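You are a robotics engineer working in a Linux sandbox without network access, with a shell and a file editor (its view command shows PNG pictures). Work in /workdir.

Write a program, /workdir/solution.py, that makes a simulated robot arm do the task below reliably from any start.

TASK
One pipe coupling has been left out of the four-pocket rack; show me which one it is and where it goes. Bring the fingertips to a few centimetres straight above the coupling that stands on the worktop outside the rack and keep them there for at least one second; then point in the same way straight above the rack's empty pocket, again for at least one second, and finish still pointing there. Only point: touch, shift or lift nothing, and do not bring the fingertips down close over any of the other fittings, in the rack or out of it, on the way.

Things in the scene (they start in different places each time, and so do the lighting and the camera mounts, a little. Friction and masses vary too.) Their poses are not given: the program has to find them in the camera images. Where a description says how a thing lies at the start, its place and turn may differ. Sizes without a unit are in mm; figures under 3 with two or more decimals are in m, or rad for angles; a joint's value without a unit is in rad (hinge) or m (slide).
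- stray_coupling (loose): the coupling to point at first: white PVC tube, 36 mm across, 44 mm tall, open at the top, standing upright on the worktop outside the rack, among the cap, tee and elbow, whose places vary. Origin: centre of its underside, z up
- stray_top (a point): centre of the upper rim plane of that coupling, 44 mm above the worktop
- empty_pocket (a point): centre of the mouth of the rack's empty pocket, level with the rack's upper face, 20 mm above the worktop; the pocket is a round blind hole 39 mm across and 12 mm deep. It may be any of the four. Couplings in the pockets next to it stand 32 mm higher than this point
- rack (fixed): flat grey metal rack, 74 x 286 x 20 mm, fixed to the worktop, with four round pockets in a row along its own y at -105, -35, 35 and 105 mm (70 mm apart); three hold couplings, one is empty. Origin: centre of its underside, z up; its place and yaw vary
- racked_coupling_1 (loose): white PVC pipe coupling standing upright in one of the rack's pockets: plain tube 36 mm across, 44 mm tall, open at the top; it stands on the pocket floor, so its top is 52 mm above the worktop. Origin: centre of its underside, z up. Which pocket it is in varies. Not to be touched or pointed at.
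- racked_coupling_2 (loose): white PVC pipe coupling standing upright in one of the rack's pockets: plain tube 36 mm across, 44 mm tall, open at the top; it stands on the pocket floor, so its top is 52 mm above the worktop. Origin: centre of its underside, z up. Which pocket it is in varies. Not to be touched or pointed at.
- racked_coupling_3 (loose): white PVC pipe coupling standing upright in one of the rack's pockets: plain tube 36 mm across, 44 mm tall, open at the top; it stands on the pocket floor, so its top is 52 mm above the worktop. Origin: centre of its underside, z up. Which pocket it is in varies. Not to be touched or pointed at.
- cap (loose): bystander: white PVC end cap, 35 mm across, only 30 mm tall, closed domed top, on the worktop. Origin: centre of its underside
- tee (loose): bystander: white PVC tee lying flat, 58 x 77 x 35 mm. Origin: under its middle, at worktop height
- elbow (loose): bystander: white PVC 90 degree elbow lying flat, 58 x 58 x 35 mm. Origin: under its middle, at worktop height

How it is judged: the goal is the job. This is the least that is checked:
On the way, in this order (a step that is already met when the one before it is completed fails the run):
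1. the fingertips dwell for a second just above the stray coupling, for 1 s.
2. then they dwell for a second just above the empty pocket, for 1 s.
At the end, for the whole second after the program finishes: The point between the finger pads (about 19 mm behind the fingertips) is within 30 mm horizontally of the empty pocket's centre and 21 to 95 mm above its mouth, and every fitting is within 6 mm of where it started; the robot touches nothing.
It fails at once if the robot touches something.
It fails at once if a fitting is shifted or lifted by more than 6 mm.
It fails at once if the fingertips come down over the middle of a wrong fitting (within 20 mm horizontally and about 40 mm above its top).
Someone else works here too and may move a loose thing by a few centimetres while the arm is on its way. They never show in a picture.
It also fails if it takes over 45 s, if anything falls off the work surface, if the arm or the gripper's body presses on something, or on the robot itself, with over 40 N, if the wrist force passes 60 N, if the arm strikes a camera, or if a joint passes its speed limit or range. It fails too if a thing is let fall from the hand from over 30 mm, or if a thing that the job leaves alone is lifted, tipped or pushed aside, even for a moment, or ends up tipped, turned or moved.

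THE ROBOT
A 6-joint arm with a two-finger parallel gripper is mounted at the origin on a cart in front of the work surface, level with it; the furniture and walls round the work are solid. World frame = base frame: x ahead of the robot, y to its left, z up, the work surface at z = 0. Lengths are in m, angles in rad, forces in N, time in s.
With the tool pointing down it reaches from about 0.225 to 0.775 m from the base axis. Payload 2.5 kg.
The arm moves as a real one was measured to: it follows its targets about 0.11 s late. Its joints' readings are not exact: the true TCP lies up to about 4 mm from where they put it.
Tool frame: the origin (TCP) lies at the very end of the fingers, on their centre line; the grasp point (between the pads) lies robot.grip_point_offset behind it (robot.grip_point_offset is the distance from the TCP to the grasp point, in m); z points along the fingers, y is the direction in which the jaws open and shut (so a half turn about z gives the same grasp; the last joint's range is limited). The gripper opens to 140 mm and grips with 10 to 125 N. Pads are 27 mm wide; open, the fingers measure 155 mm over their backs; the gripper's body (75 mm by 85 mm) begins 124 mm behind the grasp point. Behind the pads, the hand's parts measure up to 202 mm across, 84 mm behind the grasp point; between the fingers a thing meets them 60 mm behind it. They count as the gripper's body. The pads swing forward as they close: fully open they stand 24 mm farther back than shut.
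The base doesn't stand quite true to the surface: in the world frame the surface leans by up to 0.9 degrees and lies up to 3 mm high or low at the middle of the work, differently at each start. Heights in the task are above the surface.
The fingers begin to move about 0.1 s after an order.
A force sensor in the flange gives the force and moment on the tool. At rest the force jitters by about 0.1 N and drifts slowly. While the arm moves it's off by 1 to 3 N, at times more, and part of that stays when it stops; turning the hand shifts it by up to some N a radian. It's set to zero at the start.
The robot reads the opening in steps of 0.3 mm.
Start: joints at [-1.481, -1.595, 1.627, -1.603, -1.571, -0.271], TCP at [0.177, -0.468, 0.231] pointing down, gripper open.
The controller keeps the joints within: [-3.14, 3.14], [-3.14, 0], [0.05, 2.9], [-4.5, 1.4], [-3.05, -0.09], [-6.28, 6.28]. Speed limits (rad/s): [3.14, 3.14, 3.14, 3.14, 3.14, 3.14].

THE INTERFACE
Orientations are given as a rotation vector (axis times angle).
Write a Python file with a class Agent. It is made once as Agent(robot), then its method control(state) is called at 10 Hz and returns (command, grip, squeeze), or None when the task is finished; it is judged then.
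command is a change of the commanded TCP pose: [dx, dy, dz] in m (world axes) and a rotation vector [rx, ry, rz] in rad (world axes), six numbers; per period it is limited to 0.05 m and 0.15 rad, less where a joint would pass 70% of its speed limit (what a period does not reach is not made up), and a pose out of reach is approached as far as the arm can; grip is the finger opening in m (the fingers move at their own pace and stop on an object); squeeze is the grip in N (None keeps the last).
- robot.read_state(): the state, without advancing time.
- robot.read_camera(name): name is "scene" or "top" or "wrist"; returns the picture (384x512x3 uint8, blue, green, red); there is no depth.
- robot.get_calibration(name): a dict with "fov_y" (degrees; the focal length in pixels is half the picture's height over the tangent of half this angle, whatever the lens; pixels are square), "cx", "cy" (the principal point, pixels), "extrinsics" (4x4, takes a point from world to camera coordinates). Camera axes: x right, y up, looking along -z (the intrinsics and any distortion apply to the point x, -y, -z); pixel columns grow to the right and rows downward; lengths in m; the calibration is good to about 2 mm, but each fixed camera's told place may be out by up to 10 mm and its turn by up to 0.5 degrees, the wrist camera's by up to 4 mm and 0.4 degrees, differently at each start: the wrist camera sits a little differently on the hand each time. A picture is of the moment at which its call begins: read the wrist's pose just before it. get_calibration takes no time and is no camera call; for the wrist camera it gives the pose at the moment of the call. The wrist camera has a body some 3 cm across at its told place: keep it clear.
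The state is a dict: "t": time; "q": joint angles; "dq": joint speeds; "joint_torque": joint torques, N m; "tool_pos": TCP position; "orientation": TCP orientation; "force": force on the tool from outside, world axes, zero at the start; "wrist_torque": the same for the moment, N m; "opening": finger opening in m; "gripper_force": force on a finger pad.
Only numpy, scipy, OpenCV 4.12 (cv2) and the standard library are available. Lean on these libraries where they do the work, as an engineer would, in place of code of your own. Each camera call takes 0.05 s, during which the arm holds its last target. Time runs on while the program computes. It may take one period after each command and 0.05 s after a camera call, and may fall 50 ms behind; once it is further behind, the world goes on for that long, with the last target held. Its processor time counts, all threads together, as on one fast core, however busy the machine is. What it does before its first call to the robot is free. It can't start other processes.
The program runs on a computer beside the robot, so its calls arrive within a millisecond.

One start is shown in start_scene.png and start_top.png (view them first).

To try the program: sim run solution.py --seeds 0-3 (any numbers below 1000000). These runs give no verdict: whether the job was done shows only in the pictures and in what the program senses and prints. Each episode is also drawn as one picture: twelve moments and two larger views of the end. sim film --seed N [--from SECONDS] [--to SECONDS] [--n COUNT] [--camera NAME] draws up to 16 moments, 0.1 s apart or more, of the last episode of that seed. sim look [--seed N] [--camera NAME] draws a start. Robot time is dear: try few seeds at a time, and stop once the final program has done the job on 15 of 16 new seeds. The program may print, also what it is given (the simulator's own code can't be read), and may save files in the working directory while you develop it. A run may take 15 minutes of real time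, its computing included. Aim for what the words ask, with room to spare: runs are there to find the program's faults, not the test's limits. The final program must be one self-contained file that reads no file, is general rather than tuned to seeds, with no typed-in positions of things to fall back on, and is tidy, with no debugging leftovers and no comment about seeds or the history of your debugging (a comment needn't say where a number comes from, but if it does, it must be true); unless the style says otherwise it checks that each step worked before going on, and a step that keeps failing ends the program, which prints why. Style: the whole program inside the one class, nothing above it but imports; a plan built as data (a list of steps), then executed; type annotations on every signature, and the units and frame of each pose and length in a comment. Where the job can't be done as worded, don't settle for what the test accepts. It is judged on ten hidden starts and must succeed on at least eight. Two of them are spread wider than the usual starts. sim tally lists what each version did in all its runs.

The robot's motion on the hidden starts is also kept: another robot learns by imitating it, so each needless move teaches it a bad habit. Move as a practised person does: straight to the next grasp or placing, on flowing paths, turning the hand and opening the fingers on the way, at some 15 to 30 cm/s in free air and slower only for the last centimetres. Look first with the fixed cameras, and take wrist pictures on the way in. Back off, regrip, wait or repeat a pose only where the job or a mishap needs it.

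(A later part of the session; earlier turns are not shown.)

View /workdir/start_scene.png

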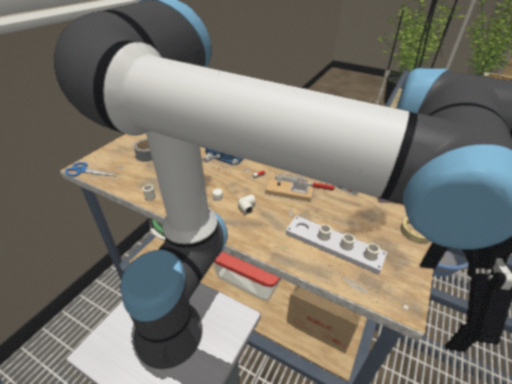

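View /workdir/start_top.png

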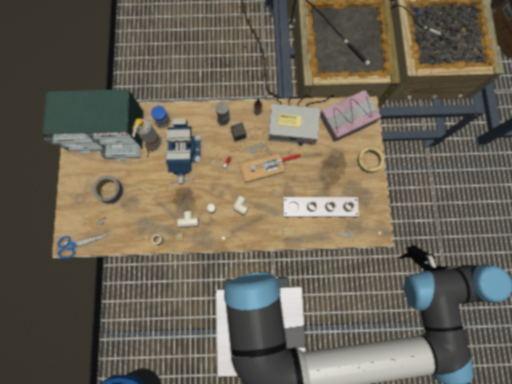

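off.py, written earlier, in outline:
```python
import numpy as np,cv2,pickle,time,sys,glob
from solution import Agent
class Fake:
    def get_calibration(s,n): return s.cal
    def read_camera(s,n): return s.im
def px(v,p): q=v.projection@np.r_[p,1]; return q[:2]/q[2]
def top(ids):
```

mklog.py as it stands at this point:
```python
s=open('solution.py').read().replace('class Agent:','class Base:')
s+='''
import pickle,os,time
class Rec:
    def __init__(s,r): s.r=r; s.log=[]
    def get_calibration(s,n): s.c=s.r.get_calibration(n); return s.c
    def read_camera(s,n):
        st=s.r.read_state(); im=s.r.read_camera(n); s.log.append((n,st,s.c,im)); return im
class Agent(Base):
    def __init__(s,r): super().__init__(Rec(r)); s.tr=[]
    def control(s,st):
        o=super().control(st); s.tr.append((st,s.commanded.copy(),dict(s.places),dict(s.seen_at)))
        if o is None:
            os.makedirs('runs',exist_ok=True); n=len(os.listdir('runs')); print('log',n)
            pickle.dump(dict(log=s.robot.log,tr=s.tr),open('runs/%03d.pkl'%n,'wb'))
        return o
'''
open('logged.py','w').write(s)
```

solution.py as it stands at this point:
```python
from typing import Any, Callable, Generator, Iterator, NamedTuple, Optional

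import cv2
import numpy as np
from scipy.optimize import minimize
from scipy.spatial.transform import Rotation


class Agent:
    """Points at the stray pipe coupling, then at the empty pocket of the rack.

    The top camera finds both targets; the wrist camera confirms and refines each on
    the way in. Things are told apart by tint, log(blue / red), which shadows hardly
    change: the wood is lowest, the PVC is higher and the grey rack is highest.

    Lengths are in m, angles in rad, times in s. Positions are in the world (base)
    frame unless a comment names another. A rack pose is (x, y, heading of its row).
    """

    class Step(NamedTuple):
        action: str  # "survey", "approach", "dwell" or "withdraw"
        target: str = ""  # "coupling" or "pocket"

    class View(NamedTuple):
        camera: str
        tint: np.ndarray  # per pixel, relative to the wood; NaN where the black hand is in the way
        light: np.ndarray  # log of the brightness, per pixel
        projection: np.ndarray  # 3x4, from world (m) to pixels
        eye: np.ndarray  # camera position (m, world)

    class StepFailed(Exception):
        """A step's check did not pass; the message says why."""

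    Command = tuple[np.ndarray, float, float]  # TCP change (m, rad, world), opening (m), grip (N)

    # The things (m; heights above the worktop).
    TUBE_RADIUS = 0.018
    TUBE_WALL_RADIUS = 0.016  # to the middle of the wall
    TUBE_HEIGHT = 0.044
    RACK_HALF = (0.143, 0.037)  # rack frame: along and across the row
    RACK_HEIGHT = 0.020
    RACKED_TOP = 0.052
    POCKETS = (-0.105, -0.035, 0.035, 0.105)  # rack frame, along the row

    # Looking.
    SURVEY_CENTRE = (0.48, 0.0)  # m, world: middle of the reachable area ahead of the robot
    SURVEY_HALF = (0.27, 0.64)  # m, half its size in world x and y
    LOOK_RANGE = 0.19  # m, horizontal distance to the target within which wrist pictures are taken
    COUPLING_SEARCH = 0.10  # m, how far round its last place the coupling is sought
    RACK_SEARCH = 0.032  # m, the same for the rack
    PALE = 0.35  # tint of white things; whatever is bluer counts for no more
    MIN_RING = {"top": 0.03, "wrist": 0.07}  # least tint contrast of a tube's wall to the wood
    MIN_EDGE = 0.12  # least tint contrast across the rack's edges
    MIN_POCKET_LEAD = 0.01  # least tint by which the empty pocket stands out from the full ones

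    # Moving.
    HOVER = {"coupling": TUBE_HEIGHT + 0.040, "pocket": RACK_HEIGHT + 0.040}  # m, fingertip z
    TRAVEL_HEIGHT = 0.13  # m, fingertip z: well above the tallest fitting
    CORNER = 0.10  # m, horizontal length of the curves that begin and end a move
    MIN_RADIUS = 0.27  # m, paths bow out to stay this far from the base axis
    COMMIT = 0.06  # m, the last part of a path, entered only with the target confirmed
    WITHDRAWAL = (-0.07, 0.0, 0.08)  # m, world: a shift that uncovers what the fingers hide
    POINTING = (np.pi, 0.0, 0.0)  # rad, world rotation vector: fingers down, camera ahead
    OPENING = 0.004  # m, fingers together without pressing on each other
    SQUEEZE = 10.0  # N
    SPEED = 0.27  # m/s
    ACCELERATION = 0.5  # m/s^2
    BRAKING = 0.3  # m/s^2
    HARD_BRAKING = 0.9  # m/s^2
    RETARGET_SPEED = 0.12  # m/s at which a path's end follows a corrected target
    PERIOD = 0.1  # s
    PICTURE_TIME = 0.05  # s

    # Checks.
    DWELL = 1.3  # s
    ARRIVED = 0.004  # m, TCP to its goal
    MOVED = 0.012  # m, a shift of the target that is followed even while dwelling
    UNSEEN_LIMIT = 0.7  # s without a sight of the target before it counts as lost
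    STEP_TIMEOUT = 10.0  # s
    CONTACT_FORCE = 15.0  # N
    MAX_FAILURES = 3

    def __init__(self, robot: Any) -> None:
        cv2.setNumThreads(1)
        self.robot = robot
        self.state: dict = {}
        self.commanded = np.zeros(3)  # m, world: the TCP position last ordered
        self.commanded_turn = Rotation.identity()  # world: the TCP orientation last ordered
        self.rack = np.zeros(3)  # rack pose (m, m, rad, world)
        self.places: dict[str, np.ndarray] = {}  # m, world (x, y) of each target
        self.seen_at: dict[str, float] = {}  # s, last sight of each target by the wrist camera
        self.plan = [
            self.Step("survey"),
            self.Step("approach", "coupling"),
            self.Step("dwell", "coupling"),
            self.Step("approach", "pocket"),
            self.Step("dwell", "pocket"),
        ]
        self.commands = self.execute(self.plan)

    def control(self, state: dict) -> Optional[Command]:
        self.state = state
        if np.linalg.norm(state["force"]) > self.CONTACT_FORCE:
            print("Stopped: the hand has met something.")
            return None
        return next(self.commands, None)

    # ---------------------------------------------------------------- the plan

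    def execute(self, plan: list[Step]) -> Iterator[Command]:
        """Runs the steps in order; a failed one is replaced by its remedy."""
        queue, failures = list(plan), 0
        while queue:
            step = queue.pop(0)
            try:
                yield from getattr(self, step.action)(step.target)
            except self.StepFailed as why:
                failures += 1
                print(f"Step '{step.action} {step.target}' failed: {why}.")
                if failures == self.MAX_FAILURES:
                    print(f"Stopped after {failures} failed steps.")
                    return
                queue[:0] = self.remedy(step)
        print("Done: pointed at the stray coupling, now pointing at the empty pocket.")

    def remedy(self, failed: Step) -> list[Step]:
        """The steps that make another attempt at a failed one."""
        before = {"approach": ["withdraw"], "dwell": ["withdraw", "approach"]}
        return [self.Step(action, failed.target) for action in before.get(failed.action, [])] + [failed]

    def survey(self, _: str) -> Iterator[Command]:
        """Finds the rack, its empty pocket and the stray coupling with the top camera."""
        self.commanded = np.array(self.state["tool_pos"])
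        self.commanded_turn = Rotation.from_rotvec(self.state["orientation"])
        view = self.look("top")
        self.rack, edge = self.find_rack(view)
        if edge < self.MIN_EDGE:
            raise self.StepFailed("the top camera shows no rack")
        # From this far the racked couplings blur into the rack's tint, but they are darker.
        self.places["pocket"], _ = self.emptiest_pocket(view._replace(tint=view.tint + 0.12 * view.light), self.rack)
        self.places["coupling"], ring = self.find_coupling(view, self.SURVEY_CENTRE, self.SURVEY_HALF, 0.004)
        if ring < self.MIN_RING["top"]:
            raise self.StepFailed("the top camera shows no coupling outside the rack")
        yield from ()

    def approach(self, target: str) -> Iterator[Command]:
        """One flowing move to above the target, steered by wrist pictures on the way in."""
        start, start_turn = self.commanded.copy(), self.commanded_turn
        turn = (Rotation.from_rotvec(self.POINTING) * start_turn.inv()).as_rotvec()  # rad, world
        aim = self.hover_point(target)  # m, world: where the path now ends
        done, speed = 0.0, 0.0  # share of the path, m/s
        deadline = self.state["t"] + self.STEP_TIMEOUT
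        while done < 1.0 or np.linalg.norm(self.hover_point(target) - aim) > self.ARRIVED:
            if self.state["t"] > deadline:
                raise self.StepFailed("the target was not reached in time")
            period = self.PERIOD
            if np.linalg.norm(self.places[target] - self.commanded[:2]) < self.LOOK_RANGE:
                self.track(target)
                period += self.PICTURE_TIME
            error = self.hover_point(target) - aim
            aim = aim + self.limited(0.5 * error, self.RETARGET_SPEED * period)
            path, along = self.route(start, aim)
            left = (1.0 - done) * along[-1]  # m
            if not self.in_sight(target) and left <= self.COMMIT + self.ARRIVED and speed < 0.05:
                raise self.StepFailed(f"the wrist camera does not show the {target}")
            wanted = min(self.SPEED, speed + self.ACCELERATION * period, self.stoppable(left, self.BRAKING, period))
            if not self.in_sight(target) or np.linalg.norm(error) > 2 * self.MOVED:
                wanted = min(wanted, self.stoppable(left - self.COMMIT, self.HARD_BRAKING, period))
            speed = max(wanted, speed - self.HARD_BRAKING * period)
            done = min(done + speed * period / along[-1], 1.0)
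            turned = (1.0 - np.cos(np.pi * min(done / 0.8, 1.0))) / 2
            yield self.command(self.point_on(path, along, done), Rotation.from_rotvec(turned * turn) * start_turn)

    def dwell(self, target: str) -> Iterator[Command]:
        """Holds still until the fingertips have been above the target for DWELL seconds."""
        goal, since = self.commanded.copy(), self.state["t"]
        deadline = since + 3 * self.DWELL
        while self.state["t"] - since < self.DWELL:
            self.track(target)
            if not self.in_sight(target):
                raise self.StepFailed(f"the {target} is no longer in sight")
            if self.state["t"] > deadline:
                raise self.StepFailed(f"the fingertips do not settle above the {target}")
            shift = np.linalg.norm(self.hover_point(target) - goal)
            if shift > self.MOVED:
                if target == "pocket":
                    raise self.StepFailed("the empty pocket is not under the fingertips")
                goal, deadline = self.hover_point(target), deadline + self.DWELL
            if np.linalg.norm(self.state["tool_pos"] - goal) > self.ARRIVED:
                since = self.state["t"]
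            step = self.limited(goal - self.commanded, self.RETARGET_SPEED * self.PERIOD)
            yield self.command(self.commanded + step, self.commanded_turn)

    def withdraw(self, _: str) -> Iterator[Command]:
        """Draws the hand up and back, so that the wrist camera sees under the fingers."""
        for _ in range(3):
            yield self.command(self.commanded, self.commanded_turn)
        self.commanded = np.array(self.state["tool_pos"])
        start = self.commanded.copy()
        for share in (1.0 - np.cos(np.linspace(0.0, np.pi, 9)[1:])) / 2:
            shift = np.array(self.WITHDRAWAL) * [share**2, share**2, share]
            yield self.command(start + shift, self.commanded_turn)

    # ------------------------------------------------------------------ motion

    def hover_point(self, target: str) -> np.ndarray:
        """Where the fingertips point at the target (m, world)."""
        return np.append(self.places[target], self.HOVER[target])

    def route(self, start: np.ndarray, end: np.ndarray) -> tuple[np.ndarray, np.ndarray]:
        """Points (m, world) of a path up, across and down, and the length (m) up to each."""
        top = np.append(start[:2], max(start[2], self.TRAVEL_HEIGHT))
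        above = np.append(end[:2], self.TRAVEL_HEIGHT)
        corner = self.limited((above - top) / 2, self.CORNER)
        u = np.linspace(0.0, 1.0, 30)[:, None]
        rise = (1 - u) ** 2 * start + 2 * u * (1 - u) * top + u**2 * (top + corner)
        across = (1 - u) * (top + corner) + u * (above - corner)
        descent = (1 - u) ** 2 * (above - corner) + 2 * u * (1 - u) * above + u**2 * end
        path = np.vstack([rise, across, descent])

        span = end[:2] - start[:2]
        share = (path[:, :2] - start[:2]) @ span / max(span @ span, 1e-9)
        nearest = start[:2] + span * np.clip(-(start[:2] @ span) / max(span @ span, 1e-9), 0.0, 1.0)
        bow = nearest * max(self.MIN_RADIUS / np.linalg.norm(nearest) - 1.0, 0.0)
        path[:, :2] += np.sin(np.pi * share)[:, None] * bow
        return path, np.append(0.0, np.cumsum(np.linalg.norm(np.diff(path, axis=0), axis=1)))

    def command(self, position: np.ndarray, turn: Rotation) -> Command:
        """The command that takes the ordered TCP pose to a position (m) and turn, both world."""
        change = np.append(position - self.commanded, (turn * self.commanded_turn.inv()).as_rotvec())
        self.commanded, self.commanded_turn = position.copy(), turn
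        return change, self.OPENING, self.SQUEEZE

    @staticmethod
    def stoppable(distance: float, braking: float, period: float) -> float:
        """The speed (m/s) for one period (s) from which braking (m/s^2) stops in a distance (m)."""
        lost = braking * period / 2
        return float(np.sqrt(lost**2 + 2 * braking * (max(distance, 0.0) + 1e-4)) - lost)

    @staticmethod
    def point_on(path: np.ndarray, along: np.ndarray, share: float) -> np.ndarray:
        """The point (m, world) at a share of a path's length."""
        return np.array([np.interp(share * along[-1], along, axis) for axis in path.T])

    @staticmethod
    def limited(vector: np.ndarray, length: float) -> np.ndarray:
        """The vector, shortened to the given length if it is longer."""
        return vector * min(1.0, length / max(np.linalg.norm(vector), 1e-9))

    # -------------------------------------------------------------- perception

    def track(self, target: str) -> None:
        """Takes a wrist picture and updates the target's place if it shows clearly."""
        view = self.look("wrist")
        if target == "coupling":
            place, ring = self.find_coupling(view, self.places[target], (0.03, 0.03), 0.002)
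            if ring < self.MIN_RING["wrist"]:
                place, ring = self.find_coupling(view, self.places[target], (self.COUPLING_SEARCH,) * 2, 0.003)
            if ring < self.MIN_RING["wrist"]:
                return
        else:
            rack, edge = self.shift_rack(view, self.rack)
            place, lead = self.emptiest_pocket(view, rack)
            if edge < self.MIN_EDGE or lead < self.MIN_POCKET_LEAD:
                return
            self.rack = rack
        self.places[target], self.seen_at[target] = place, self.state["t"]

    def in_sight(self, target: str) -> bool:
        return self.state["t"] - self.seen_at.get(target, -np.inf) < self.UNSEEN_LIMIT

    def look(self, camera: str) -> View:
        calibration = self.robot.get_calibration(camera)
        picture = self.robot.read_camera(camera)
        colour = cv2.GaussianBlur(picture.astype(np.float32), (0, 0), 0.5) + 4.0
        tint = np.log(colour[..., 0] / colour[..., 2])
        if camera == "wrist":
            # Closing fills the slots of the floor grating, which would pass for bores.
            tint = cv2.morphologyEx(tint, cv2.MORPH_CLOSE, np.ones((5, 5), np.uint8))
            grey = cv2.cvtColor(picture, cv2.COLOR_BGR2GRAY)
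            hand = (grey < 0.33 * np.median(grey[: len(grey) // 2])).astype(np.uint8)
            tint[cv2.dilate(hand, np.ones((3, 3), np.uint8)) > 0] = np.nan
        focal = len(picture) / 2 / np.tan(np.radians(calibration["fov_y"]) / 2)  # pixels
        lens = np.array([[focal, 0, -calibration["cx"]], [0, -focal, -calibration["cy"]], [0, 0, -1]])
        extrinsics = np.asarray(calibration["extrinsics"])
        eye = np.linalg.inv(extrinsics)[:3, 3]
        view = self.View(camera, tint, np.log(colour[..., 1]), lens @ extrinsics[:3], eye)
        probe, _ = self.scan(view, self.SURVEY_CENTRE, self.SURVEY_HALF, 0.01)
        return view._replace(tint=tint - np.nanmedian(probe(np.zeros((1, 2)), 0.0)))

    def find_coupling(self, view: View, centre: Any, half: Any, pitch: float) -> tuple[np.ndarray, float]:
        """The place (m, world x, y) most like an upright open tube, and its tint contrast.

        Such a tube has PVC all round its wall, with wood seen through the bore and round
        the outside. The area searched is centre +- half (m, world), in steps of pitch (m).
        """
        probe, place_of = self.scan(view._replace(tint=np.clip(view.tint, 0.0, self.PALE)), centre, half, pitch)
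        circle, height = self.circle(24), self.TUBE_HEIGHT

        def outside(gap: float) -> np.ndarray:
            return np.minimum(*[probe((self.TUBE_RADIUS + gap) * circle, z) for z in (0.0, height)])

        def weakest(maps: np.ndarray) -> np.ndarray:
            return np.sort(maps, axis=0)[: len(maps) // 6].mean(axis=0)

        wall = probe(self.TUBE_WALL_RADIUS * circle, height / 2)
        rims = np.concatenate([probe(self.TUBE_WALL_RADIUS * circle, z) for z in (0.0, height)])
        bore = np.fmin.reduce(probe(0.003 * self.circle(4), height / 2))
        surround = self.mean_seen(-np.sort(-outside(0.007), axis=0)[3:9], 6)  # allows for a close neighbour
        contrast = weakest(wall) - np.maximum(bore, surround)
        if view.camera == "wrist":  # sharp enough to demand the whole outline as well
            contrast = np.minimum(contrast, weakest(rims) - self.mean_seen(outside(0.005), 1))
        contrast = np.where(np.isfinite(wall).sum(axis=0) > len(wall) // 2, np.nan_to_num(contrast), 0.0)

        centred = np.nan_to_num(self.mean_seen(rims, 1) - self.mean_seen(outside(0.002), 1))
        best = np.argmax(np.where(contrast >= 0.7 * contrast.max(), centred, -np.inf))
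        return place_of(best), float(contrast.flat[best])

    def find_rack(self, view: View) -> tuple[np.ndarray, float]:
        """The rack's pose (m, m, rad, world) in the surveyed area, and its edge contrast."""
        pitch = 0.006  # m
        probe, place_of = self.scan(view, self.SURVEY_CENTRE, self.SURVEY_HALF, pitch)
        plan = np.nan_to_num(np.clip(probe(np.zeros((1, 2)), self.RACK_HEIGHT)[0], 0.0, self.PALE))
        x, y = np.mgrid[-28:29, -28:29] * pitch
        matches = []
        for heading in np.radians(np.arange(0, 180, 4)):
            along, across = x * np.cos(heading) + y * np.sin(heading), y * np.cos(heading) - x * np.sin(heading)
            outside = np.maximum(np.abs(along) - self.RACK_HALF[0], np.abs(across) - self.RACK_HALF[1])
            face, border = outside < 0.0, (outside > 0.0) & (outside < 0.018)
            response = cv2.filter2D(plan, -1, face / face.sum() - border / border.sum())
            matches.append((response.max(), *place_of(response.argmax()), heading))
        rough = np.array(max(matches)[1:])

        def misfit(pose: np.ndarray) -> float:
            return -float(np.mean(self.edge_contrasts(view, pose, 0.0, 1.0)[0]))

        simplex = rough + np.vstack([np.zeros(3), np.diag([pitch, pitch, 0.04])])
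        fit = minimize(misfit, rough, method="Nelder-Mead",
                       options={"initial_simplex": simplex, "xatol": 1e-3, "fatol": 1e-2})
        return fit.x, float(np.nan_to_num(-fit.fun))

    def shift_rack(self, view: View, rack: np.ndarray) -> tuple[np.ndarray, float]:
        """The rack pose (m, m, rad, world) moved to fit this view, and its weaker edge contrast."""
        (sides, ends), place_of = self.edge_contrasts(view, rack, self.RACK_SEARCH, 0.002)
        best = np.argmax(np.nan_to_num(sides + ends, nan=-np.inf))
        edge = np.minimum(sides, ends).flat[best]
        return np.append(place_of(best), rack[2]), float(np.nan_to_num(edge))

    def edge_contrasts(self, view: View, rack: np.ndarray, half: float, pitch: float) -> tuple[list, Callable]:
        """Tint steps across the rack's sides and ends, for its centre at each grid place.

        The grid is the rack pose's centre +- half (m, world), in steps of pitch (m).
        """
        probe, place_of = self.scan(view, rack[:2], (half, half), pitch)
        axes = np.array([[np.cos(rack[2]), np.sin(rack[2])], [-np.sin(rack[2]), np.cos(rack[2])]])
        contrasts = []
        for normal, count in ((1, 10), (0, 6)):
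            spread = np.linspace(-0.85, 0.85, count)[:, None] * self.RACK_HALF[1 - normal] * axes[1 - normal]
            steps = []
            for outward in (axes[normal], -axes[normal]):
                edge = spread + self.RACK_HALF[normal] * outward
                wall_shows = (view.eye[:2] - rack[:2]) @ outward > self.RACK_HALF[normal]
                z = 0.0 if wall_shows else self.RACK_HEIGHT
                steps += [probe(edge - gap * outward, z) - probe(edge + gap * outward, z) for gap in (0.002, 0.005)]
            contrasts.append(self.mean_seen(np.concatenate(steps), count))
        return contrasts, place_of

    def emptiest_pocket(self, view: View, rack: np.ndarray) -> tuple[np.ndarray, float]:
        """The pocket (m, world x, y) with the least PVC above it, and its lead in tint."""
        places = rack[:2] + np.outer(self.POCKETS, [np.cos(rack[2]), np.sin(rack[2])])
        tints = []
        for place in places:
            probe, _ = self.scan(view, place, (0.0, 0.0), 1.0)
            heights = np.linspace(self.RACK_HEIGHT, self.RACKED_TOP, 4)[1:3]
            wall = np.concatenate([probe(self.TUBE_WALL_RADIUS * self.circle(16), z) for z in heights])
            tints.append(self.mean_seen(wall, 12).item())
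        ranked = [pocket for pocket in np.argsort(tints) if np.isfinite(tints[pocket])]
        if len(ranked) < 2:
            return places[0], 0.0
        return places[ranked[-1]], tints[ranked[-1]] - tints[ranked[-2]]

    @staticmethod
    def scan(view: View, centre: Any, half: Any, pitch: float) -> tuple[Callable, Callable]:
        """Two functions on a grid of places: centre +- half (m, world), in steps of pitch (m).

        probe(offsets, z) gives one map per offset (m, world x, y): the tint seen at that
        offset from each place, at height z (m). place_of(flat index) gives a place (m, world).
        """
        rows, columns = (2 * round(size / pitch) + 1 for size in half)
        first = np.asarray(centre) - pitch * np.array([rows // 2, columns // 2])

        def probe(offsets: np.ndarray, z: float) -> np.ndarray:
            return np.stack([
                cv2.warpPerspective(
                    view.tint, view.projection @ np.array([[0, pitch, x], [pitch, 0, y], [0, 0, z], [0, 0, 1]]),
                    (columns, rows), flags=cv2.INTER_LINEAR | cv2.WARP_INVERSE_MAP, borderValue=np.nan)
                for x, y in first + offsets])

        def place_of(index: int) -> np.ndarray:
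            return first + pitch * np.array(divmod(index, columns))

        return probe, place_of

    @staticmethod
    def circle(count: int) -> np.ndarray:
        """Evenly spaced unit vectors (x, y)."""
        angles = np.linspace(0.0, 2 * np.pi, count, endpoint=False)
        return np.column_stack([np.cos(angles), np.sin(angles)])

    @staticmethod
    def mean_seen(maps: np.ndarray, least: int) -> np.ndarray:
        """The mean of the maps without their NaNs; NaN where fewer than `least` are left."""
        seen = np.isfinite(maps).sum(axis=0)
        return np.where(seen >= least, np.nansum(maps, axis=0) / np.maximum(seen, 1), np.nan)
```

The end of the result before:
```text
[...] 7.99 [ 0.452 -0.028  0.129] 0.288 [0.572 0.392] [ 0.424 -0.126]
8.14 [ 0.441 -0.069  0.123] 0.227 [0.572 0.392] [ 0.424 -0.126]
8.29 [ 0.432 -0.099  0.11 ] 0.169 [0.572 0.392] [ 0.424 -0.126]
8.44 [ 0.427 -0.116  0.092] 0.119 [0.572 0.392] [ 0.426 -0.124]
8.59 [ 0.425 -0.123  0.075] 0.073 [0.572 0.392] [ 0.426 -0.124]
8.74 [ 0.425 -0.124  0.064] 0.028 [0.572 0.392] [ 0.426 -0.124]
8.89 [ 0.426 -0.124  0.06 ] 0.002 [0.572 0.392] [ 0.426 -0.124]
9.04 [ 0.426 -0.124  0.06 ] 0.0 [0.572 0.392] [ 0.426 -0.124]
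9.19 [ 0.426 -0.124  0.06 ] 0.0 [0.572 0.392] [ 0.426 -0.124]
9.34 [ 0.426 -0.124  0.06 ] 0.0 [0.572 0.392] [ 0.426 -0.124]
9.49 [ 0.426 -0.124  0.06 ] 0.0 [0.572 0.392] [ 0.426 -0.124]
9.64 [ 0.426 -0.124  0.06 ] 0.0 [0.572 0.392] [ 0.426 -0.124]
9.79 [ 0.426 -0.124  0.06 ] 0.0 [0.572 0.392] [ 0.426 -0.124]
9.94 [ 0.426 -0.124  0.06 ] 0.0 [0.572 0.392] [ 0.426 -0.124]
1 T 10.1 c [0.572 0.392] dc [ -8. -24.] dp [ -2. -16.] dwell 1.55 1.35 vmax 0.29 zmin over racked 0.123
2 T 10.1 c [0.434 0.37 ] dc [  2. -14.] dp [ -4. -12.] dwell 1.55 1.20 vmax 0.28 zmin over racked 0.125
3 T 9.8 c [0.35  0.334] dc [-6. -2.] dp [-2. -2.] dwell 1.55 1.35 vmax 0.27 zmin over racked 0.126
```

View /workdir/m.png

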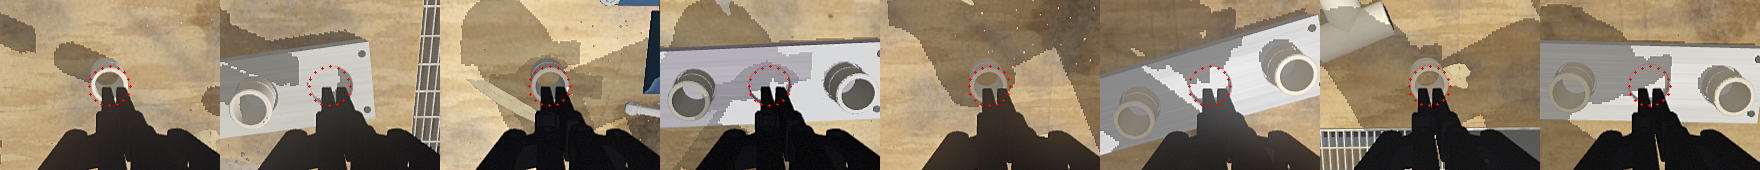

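```bash
cd /workdir; cat > marg.py <<'E'
from off import *
for n in range(int(sys.argv[1]),int(sys.argv[2])+1):
    d=pickle.load(open('runs/%03d.pkl'%n,'rb')); c=d['tr'][-1][2]['coupling']; p=d['tr'][-1][2]['pocket']
    _,_,r.cal,r.im=d['log'][0]; v=a.look('top'); rack,e0=a.find_rack(v); _,l0=a.emptiest_pocket(v._replace(tint=v.tint+.12*v.light),rack); _,g0=a.find_coupling(v,a.SURVEY_CENTRE,a.SURVEY_HALF,.004)
    tc=d['tr'][-1][3]['coupling']; G=[];E=[];L=[];S=[];N=[];Q=[]
    for _,s,r.cal,r.im in d['log'][1:]:
        v=a.look('wrist')
        if s['t']<=tc+.02: G.append(a.find_coupling(v,c,(.03,.03),.002)[1])
        else:
            k,e=a.shift_rack(v,rack); q,l=a.emptiest_pocket(v,k); E.append(e);L.append(l);Q.append(np.linalg.norm(q-p))
            ps=k[:2]+np.outer(a.POCKETS,[np.cos(k[2]),np.sin(k[2])]); W=[np.concatenate([a.scan(v,x,(0,0),1)[0](.016*a.circle(16),z) for z in (.031,.041)]).ravel() for x in ps]
            i=np.argmin(np.linalg.norm(ps-p,axis=1)); N.append(np.isfinite(W[i]).sum()); o=sorted(np.nanmean(w) for j,w in enumerate(W) if j!=i and np.isfinite(w).sum()>=12); S.append(o[-1]-o[-2] if len(o)>1 else 0)
    print(n,'top %.2f %.3f %.3f'%(e0,l0,g0),'ring',np.round(G[:4],2),'min %.2f'%min(G[4:]),'edge %.2f lead %.3f full-full %.3f seen %d scatter %.0f'%(min(E),min(L),max(S),min(N),1e3*max(Q)))
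E
python3 marg.py 0 3
```

```text
0 top 0.17 0.068 0.088 ring [0.03 0.18 0.17 0.15] min 0.14 edge 0.25 lead 0.063 full-full 0.002 seen 22 scatter 2
1 top 0.23 0.032 0.185 ring [0.15 0.14 0.12 0.12] min 0.12 edge 0.01 lead 0.004 full-full 0.014 seen 20 scatter 34
2 top 0.26 0.132 0.181 ring [0.14 0.17 0.17 0.15] min 0.15 edge 0.27 lead 0.102 full-full 0.020 seen 31 scatter 3
3 top 0.24 0.116 0.143 ring [-0.01  0.16  0.14  0.19] min 0.19 edge 0.27 lead 0.095 full-full 0.023 seen 22 scatter 4
```

```bash
cd /workdir; sed -i "s/^    print(n,'top/    if len(sys.argv)>3: print(np.round(E,2),np.round(L,3),np.round(S,3),sep='\\\\n')\n&/" marg.py; python3 marg.py 1 1 v
python3 - <<'E'
import pickle,cv2,numpy as np
d=pickle.load(open('runs/001.pkl','rb')); tc=d['tr'][-1][3]['coupling']
ims=[l[3] for l in d['log'] if l[1]['t']>tc+.02][:3]
m=np.hstack(ims); f=m.astype(np.float32)+4; c=np.clip((np.log(f[...,0]/f[...,2])+.55)/.7*255,0,255).astype(np.uint8)
cv2.imwrite('m.png',np.vstack([m,np.dstack([c]*3)]))
E
```

View /workdir/m.png

```text
[0.02 0.01 0.27 0.27 0.29 0.3  0.32 0.33 0.34 0.34 0.34 0.34 0.34 0.34 0.34 0.34 0.34]
[0.004 0.056 0.055 0.052 0.056 0.055 0.072 0.078 0.081 0.083 0.084 0.084 0.082 0.084 0.084 0.083 0.082]
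[0.008 0.004 0.011 0.011 0.005 0.014 0.008 0.004 0.003 0.    0.002 0.    0.003 0.001 0.002 0.002 0.001]
1 top 0.23 0.032 0.185 ring [0.15 0.14 0.12 0.12] min 0.12 edge 0.01 lead 0.004 full-full 0.014 seen 20 scatter 34
```

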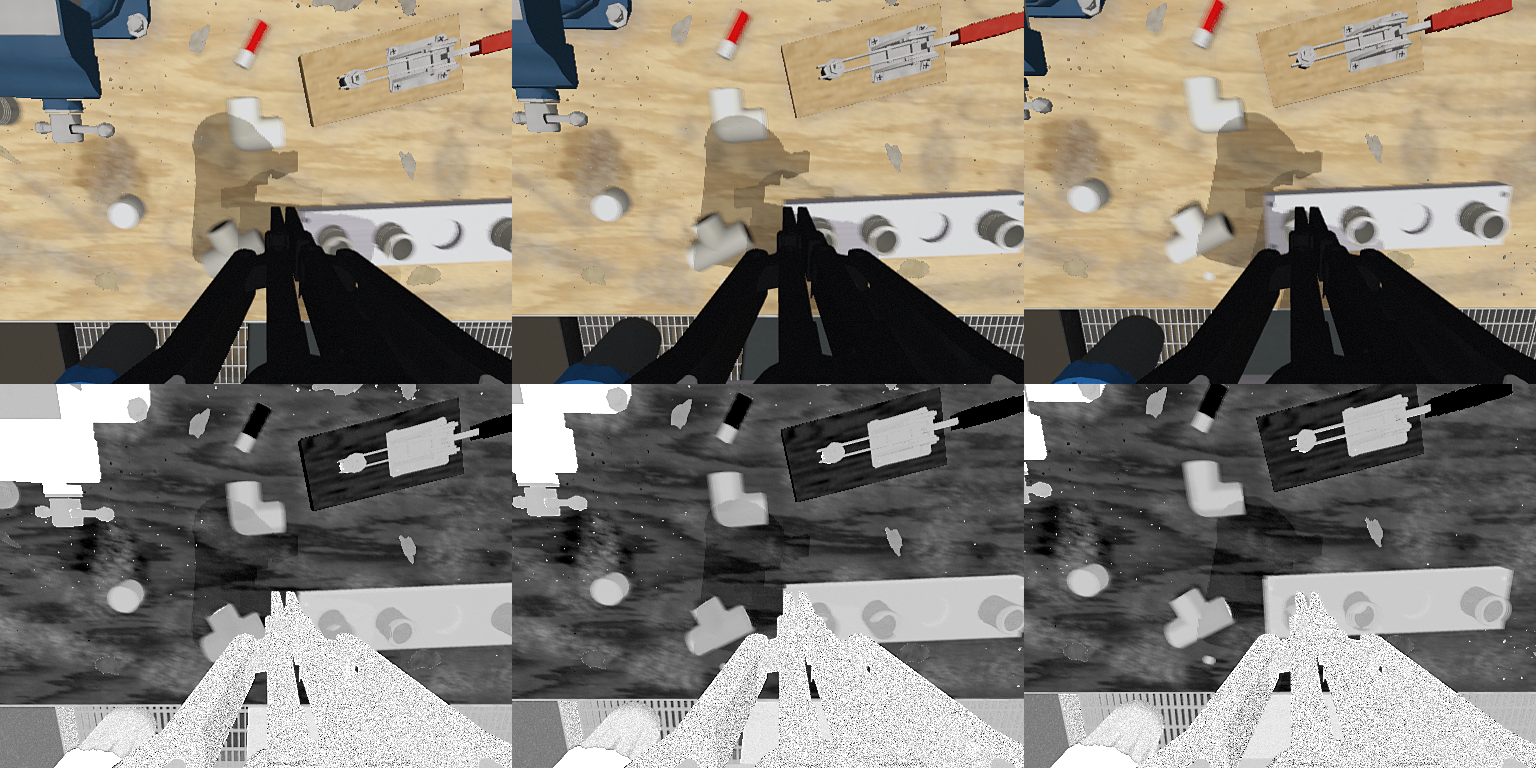

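```bash
cd /workdir; python3 - <<'E'
s=open('solution.py').read()
def rep(a,b):
    global s
    assert s.count(a)==1,a
    s=s.replace(a,b)
rep("MIN_POCKET_LEAD = 0.01","MIN_POCKET_LEAD = 0.03")
rep("DWELL = 1.3","DWELL = 1.35")
rep('''until the fingertips have been above the target for DWELL seconds."""''','''until the fingertips have been seen above the target for DWELL seconds."""''')
rep('''        while self.state["t"] - since < self.DWELL:''','''        while self.seen_at[target] - since < self.DWELL:''')
rep('''        yield from ()
''','''        yield from ()  # the arm stays where it is
''')
rep('''        for _ in range(3):
            yield self.command(self.commanded, self.commanded_turn)
''','''        for _ in range(3):  # lets the arm catch up, so that its position can be read afresh
            yield self.command(self.commanded, self.commanded_turn)
''')
rep('''        span = end[:2] - start[:2]
        share = (path[:, :2] - start[:2]) @ span / max(span @ span, 1e-9)
        nearest = start[:2] + span * np.clip(-(start[:2] @ span) / max(span @ span, 1e-9), 0.0, 1.0)
        bow = nearest * max(self.MIN_RADIUS / np.linalg.norm(nearest) - 1.0, 0.0)
        path[:, :2] += np.sin(np.pi * share)[:, None] * bow
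''','''        nearest = min(path[:, :2], key=np.linalg.norm)  # to the base axis
        bow = nearest * max(self.MIN_RADIUS / np.linalg.norm(nearest) - 1.0, 0.0)
        covered = np.linalg.norm(path[:, :2] - start[:2], axis=1, keepdims=True)
        path[:, :2] += np.sin(np.pi * covered / max(covered.max(), 1e-9)) * bow
''')
rep('''            if not self.in_sight(target) or np.linalg.norm(error) > 2 * self.MOVED:
''','''            if not self.in_sight(target) or np.linalg.norm(error) > 2 * self.MOVED:  # stay high
''')
open('solution.py','w').write(s)
E
python3 mklog.py
cat > mkfault.py <<'E'
import sys
s=open('logged.py').read()
s+='''
Logged=Agent
class Agent(Logged):
    OFF=np.array(%s); WHEN=%r; WRONG=%s
    moved=False; low=None
    def look(s,cam):
        v=super().look(cam)
        if cam=='wrist' and not s.moved:
            p=s.state['tool_pos']; d=np.linalg.norm(p[:2]-s.places['coupling'])
            if p[2]<.087 and s.low is None: s.low=s.state['t']
            if (s.WHEN=='early') or (s.WHEN=='late' and d<.03) or (s.WHEN=='dwell' and s.low and s.state['t']>s.low+.5): s.moved=True; print('moved at',s.state['t'])
            else:
                T=np.eye(4); T[:2,3]=-s.OFF; v=v._replace(projection=v.projection@T,eye=v.eye+np.r_[s.OFF,0])
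        return v
    def survey(s,_):
        yield from super().survey(_)
        s.places['coupling']=s.places['coupling']+s.OFF
        if s.WRONG:
            ax=np.array([np.cos(s.rack[2]),np.sin(s.rack[2])]); k=(s.places['pocket']-s.rack[:2])@ax
            s.places['pocket']=s.places['pocket']-np.sign(k)*.07*ax
'''%(sys.argv[1],sys.argv[2],sys.argv[3])
open('fault.py','w').write(s)
E
python3 mkfault.py "[0.04,-0.04]" early 1; sim run fault.py --seeds 6
python3 mkfault.py "[-0.02,0.04]" late 1; sim run fault.py --seeds 9
python3 mkfault.py "[0.04,0.0]" dwell 0; sim run fault.py --seeds 16
python3 rep.py 4 6; for n in 4 5 6; do python3 - <<E
import pickle,numpy as np
np.set_printoptions(precision=3,suppress=True)
tr=pickle.load(open('runs/00$n.pkl','rb'))['tr']; print($n)
for x in tr[22::2]: print(round(x[0]['t'],2),x[0]['tool_pos'],x[2]['coupling'],x[2]['pocket'])
E
done
```

View /workdir/m.png

```text
seed 6: ran (18.1 s, 0.15 s of it while the program computed)
  peaks (forces smoothed over 0.04 s; joint_speed as a share of its limit): {'wrist_N': 4.11, 'joint_speed': 0.25}
  printed:
    moved at 2.9
    Step 'dwell pocket' failed: the fingertips do not settle above the pocket.
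    Done: pointed at the stray coupling, now pointing at the empty pocket.
    log 4
seed 6 drawn, picture: /workdir/pics/film_9_6.png
1 run
seed 9: ran (10.69 s, 0.14 s of it while the program computed)
  peaks (forces smoothed over 0.04 s; joint_speed as a share of its limit): {'wrist_N': 3.37, 'joint_speed': 0.27}
  printed:
    moved at 2.6417
    Done: pointed at the stray coupling, now pointing at the empty pocket.
    log 5
seed 9 drawn, picture: /workdir/pics/film_10_9.png
1 run
seed 16: ran (12.42 s, 0.17 s of it while the program computed)
  peaks (forces smoothed over 0.04 s; joint_speed as a share of its limit): {'wrist_N': 3.44, 'joint_speed': 0.25}
  printed:
    Step 'dwell coupling' failed: the coupling is no longer in sight.
    moved at 5.125
    Done: pointed at the stray coupling, now pointing at the empty pocket.
    log 6
seed 16 drawn, picture: /workdir/pics/film_11_16.png
1 run
4 T 16.8 c [0.483 0.339] dc [-45.  35.] dp [ -0.782 -65.805] dwell 1.70 1.65 vmax 0.33 zmin over racked 0.113
5 T 9.4 c [ 0.443 -0.022] dc [  7. -46.] dp [  5.454 -71.789] dwell 1.70 1.65 vmax 0.27 zmin over racked 0.109
6 T 11.1 c [0.481 0.13 ] dc [-39.   6.] dp [0. 8.] dwell 1.85 1.65 vmax 0.28 zmin over racked 0.124
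4
2.4 [ 0.385 -0.01   0.171] [0.528 0.304] [ 0.521 -0.231]
2.6 [0.408 0.038 0.165] [0.528 0.304] [ 0.521 -0.231]
2.8 [0.43  0.087 0.159] [0.528 0.304] [ 0.521 -0.231]
3.05 [0.455 0.142 0.151] [0.528 0.304] [ 0.521 -0.231]
3.35 [0.485 0.216 0.142] [0.483 0.341] [ 0.521 -0.231]
3.65 [0.486 0.293 0.127] [0.483 0.341] [ 0.521 -0.231]
3.95 [0.486 0.333 0.101] [0.483 0.341] [ 0.521 -0.231]
4.25 [0.484 0.34  0.084] [0.483 0.339] [ 0.521 -0.231]
4.55 [0.484 0.34  0.084] [0.483 0.339] [ 0.521 -0.231]
4.85 [0.484 0.34  0.084] [0.483 0.339] [ 0.521 -0.231]
5.15 [0.484 0.34  0.084] [0.483 0.339] [ 0.521 -0.231]
5.45 [0.484 0.34  0.084] [0.483 0.339] [ 0.521 -0.231]
5.7 [0.484 0.34  0.085] [0.483 0.339] [ 0.521 -0.231]
5.9 [0.484 0.336 0.099] [0.483 0.339] [ 0.521 -0.231]
6.1 [0.486 0.309 0.119] [0.483 0.339] [ 0.521 -0.231]
6.3 [0.49  0.26  0.129] [0.483 0.339] [ 0.521 -0.231]
6.5 [0.493 0.206 0.13 ] [0.483 0.339] [ 0.521 -0.231]
6.7 [0.497 0.153 0.13 ] [0.483 0.339] [ 0.521 -0.231]
6.9 [0.5   0.099 0.13 ] [0.483 0.339] [ 0.521 -0.231]
7.1 [0.504 0.045 0.13 ] [0.483 0.339] [ 0.521 -0.231]
7.3 [ 0.507 -0.009  0.13 ] [0.483 0.339] [ 0.521 -0.231]
7.55 [ 0.511 -0.071  0.13 ] [0.483 0.339] [ 0.523 -0.297]
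7.85 [ 0.517 -0.169  0.129] [0.483 0.339] [ 0.523 -0.297]
8.15 [ 0.521 -0.253  0.113] [0.483 0.339] [ 0.521 -0.297]
8.45 [ 0.52  -0.284  0.079] [0.483 0.339] [ 0.521 -0.297]
8.75 [ 0.52  -0.288  0.06 ] [0.483 0.339] [ 0.521 -0.297]
9.05 [ 0.52  -0.288  0.06 ] [0.483 0.339] [ 0.521 -0.297]
9.35 [ 0.52  -0.288  0.06 ] [0.483 0.339] [ 0.521 -0.297]
9.65 [ 0.52  -0.288  0.06 ] [0.483 0.339] [ 0.521 -0.297]
9.95 [ 0.52  -0.288  0.06 ] [0.483 0.339] [ 0.521 -0.297]
10.25 [ 0.52  -0.288  0.06 ] [0.483 0.339] [ 0.521 -0.297]
10.55 [ 0.52  -0.288  0.06 ] [0.483 0.339] [ 0.521 -0.297]
10.85 [ 0.52  -0.288  0.06 ] [0.483 0.339] [ 0.521 -0.297]
11.15 [ 0.52  -0.288  0.06 ] [0.483 0.339] [ 0.521 -0.297]
11.45 [ 0.52  -0.288  0.06 ] [0.483 0.339] [ 0.521 -0.297]
11.75 [ 0.52  -0.288  0.06 ] [0.483 0.339] [ 0.521 -0.297]
12.05 [ 0.52  -0.288  0.06 ] [0.483 0.339] [ 0.521 -0.297]
12.35 [ 0.52  -0.288  0.06 ] [0.483 0.339] [ 0.521 -0.297]
12.65 [ 0.52  -0.288  0.06 ] [0.483 0.339] [ 0.521 -0.297]
12.95 [ 0.52  -0.288  0.06 ] [0.483 0.339] [ 0.521 -0.297]
13.15 [ 0.52  -0.288  0.06 ] [0.483 0.339] [ 0.521 -0.297]
13.35 [ 0.52  -0.288  0.064] [0.483 0.339] [ 0.521 -0.297]
13.55 [ 0.512 -0.288  0.085] [0.483 0.339] [ 0.521 -0.297]
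13.75 [ 0.487 -0.288  0.115] [0.483 0.339] [ 0.521 -0.297]
13.95 [ 0.458 -0.288  0.136] [0.483 0.339] [ 0.521 -0.297]
14.25 [ 0.465 -0.29   0.138] [0.483 0.339] [ 0.521 -0.297]
14.55 [ 0.506 -0.295  0.122] [0.483 0.339] [ 0.521 -0.297]
14.85 [ 0.517 -0.296  0.096] [0.483 0.339] [ 0.521 -0.297]
15.15 [ 0.52  -0.297  0.066] [0.483 0.339] [ 0.521 -0.297]
15.45 [ 0.521 -0.297  0.06 ] [0.483 0.339] [ 0.521 -0.297]
15.75 [ 0.521 -0.297  0.06 ] [0.483 0.339] [ 0.521 -0.297]
16.05 [ 0.521 -0.297  0.06 ] [0.483 0.339] [ 0.521 -0.297]
16.35 [ 0.521 -0.297  0.06 ] [0.483 0.339] [ 0.521 -0.297]
16.65 [ 0.521 -0.297  0.06 ] [0.483 0.339] [ 0.521 -0.297]
5
2.64 [0.415 0.001 0.12 ] [0.424 0.02 ] [ 0.55  -0.243]
2.94 [0.424 0.019 0.092] [0.424 0.02 ] [ 0.55  -0.243]
3.24 [0.425 0.018 0.084] [ 0.443 -0.02 ] [ 0.55  -0.243]
3.54 [ 0.435 -0.003  0.084] [ 0.443 -0.02 ] [ 0.55  -0.243]
3.84 [ 0.445 -0.021  0.084] [ 0.443 -0.022] [ 0.55  -0.243]
4.14 [ 0.445 -0.022  0.084] [ 0.443 -0.022] [ 0.55  -0.243]
4.44 [ 0.445 -0.022  0.084] [ 0.443 -0.022] [ 0.55  -0.243]
4.74 [ 0.445 -0.022  0.084] [ 0.443 -0.022] [ 0.55  -0.243]
5.04 [ 0.445 -0.022  0.084] [ 0.443 -0.022] [ 0.55  -0.243]
5.34 [ 0.445 -0.022  0.084] [ 0.443 -0.022] [ 0.55  -0.243]
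5.54 [ 0.445 -0.023  0.09 ] [ 0.443 -0.022] [ 0.55  -0.243]
5.74 [ 0.451 -0.034  0.11 ] [ 0.443 -0.022] [ 0.55  -0.243]
5.94 [ 0.469 -0.071  0.126] [ 0.443 -0.022] [ 0.55  -0.243]
6.24 [ 0.499 -0.136  0.13 ] [ 0.443 -0.022] [ 0.55  -0.243]
6.54 [ 0.531 -0.202  0.122] [ 0.443 -0.022] [ 0.558 -0.315]
6.84 [ 0.543 -0.242  0.111] [ 0.443 -0.022] [ 0.558 -0.315]
7.14 [ 0.548 -0.278  0.109] [ 0.443 -0.022] [ 0.558 -0.315]
7.44 [ 0.556 -0.308  0.081] [ 0.443 -0.022] [ 0.556 -0.315]
7.74 [ 0.556 -0.314  0.061] [ 0.443 -0.022] [ 0.556 -0.315]
8.04 [ 0.556 -0.315  0.06 ] [ 0.443 -0.022] [ 0.556 -0.315]
8.34 [ 0.556 -0.315  0.06 ] [ 0.443 -0.022] [ 0.556 -0.315]
8.64 [ 0.556 -0.315  0.06 ] [ 0.443 -0.022] [ 0.556 -0.315]
8.94 [ 0.556 -0.315  0.06 ] [ 0.443 -0.022] [ 0.556 -0.315]
9.24 [ 0.556 -0.315  0.06 ] [ 0.443 -0.022] [ 0.556 -0.315]
6
2.48 [ 0.432 -0.029  0.156] [0.52  0.132] [ 0.486 -0.131]
2.77 [0.471 0.042 0.144] [0.52 0.13] [ 0.486 -0.131]
3.08 [0.504 0.1   0.126] [0.52 0.13] [ 0.486 -0.131]
3.38 [0.518 0.127 0.098] [0.52 0.13] [ 0.486 -0.131]
3.67 [0.52  0.13  0.084] [0.52 0.13] [ 0.486 -0.131]
3.98 [0.52  0.13  0.084] [0.52 0.13] [ 0.486 -0.131]
4.22 [0.52  0.13  0.084] [0.52 0.13] [ 0.486 -0.131]
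4.42 [0.52  0.13  0.085] [0.52 0.13] [ 0.486 -0.131]
4.62 [0.518 0.13  0.096] [0.52 0.13] [ 0.486 -0.131]
4.83 [0.501 0.13  0.124] [0.52 0.13] [ 0.486 -0.131]
5.03 [0.47  0.13  0.151] [0.52 0.13] [ 0.486 -0.131]
5.28 [0.453 0.13  0.163] [0.481 0.13 ] [ 0.486 -0.131]
5.58 [0.476 0.13  0.139] [0.481 0.13 ] [ 0.486 -0.131]
5.88 [0.483 0.13  0.099] [0.481 0.13 ] [ 0.486 -0.131]
6.17 [0.482 0.13  0.084] [0.481 0.13 ] [ 0.486 -0.131]
6.47 [0.482 0.13  0.084] [0.481 0.13 ] [ 0.486 -0.131]
6.78 [0.482 0.13  0.084] [0.481 0.13 ] [ 0.486 -0.131]
7.08 [0.482 0.13  0.084] [0.481 0.13 ] [ 0.486 -0.131]
7.38 [0.482 0.13  0.084] [0.481 0.13 ] [ 0.486 -0.131]
7.67 [0.482 0.13  0.084] [0.481 0.13 ] [ 0.486 -0.131]
7.88 [0.481 0.129 0.09 ] [0.481 0.13 ] [ 0.486 -0.131]
8.07 [0.482 0.116 0.11 ] [0.481 0.13 ] [ 0.486 -0.131]
8.28 [0.483 0.076 0.126] [0.481 0.13 ] [ 0.486 -0.123]
8.57 [0.484 0.005 0.13 ] [0.481 0.13 ] [ 0.486 -0.123]
8.88 [ 0.485 -0.071  0.124] [0.481 0.13 ] [ 0.486 -0.123]
9.18 [ 0.486 -0.115  0.093] [0.481 0.13 ] [ 0.486 -0.123]
9.47 [ 0.486 -0.123  0.065] [0.481 0.13 ] [ 0.486 -0.123]
9.78 [ 0.486 -0.123  0.06 ] [0.481 0.13 ] [ 0.486 -0.123]
10.07 [ 0.486 -0.123  0.06 ] [0.481 0.13 ] [ 0.486 -0.123]
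10.38 [ 0.486 -0.123  0.06 ] [0.481 0.13 ] [ 0.486 -0.123]
10.68 [ 0.486 -0.123  0.06 ] [0.481 0.13 ] [ 0.486 -0.123]
10.97 [ 0.486 -0.123  0.06 ] [0.481 0.13 ] [ 0.486 -0.123]
```

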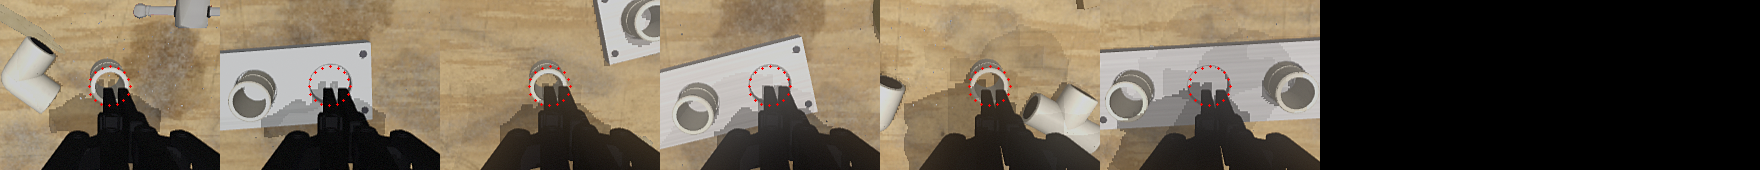

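```bash
cd /workdir; cat > t.py <<'E'
from off import *
d=pickle.load(open('runs/005.pkl','rb')); ims=[]
for _,s,r.cal,r.im in d['log'][1:]:
    if s['t']>3.4: break
    v=a.look('wrist'); c=np.array([.424,.02])
    print(round(s['t'],2),s['tool_pos'],*[a.find_coupling(v,c,(h,h),p) for h,p in((.03,.002),(.1,.003),(.1,.002))])
    ims.append(np.vstack([r.im[130:290,200:440],np.dstack([np.nan_to_num(np.clip(v.tint/.35,0,1)*200+55).astype(np.uint8)[130:290,200:440]]*3)]))
cv2.imwrite('m.png',np.hstack(ims[-7:]))
E
python3 t.py
```

View /workdir/m.png

```text
1.89 [ 0.348 -0.145  0.165] (array([0.444, 0.026]), 0.0) (array([ 0.442, -0.019]), 0.11631526798009872) (array([ 0.442, -0.02 ]), 0.0982553871969382)
2.04 [ 0.362 -0.116  0.159] (array([0.434, 0.022]), 0.0) (array([ 0.442, -0.019]), 0.11825762937466304) (array([ 0.444, -0.02 ]), 0.11052340393265088)
2.19 [ 0.376 -0.082  0.151] (array([ 0.4  , -0.008]), 0.0) (array([ 0.442, -0.019]), 0.11762357875704765) (array([ 0.444, -0.02 ]), 0.12947768221298853)
2.34 [ 0.392 -0.049  0.143] (array([0.45 , 0.038]), 0.0) (array([ 0.442, -0.019]), 0.11289036522308986) (array([ 0.444, -0.02 ]), 0.1669649531443914)
2.49 [ 0.405 -0.02   0.133] (array([0.408, 0.016]), 0.0) (array([ 0.445, -0.019]), 0.06836633384227753) (array([ 0.444, -0.02 ]), 0.1565556675195694)
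2.64 [0.415 0.001 0.12 ] (array([ 0.394, -0.006]), 0.0) (array([ 0.445, -0.019]), 0.05905176202456156) (array([ 0.444, -0.02 ]), 0.14624428252379099)
2.79 [0.421 0.014 0.105] (array([ 0.406, -0.008]), 0.0) (array([ 0.445, -0.019]), 0.055374192694822945) (array([ 0.444, -0.02 ]), 0.13717458148797354)
2.94 [0.424 0.019 0.092] (array([0.394, 0.014]), 0.0) (array([ 0.445, -0.019]), 0.049709382156531014) (array([ 0.444, -0.02 ]), 0.14070674777030945)
3.09 [0.424 0.02  0.085] (array([ 0.404, -0.01 ]), 0.0) (array([ 0.445, -0.022]), 0.0852875659863154) (array([ 0.444, -0.02 ]), 0.13848641514778137)
3.24 [0.425 0.018 0.084] (array([ 0.406, -0.01 ]), 0.0) (array([ 0.445, -0.022]), 0.1276124467452367) (array([ 0.444, -0.02 ]), 0.12290962040424347)
3.39 [0.43  0.008 0.084] (array([ 0.406, -0.01 ]), 0.0) (array([ 0.445, -0.022]), 0.13358116827227853) (array([ 0.444, -0.02 ]), 0.11373465401785715)
```

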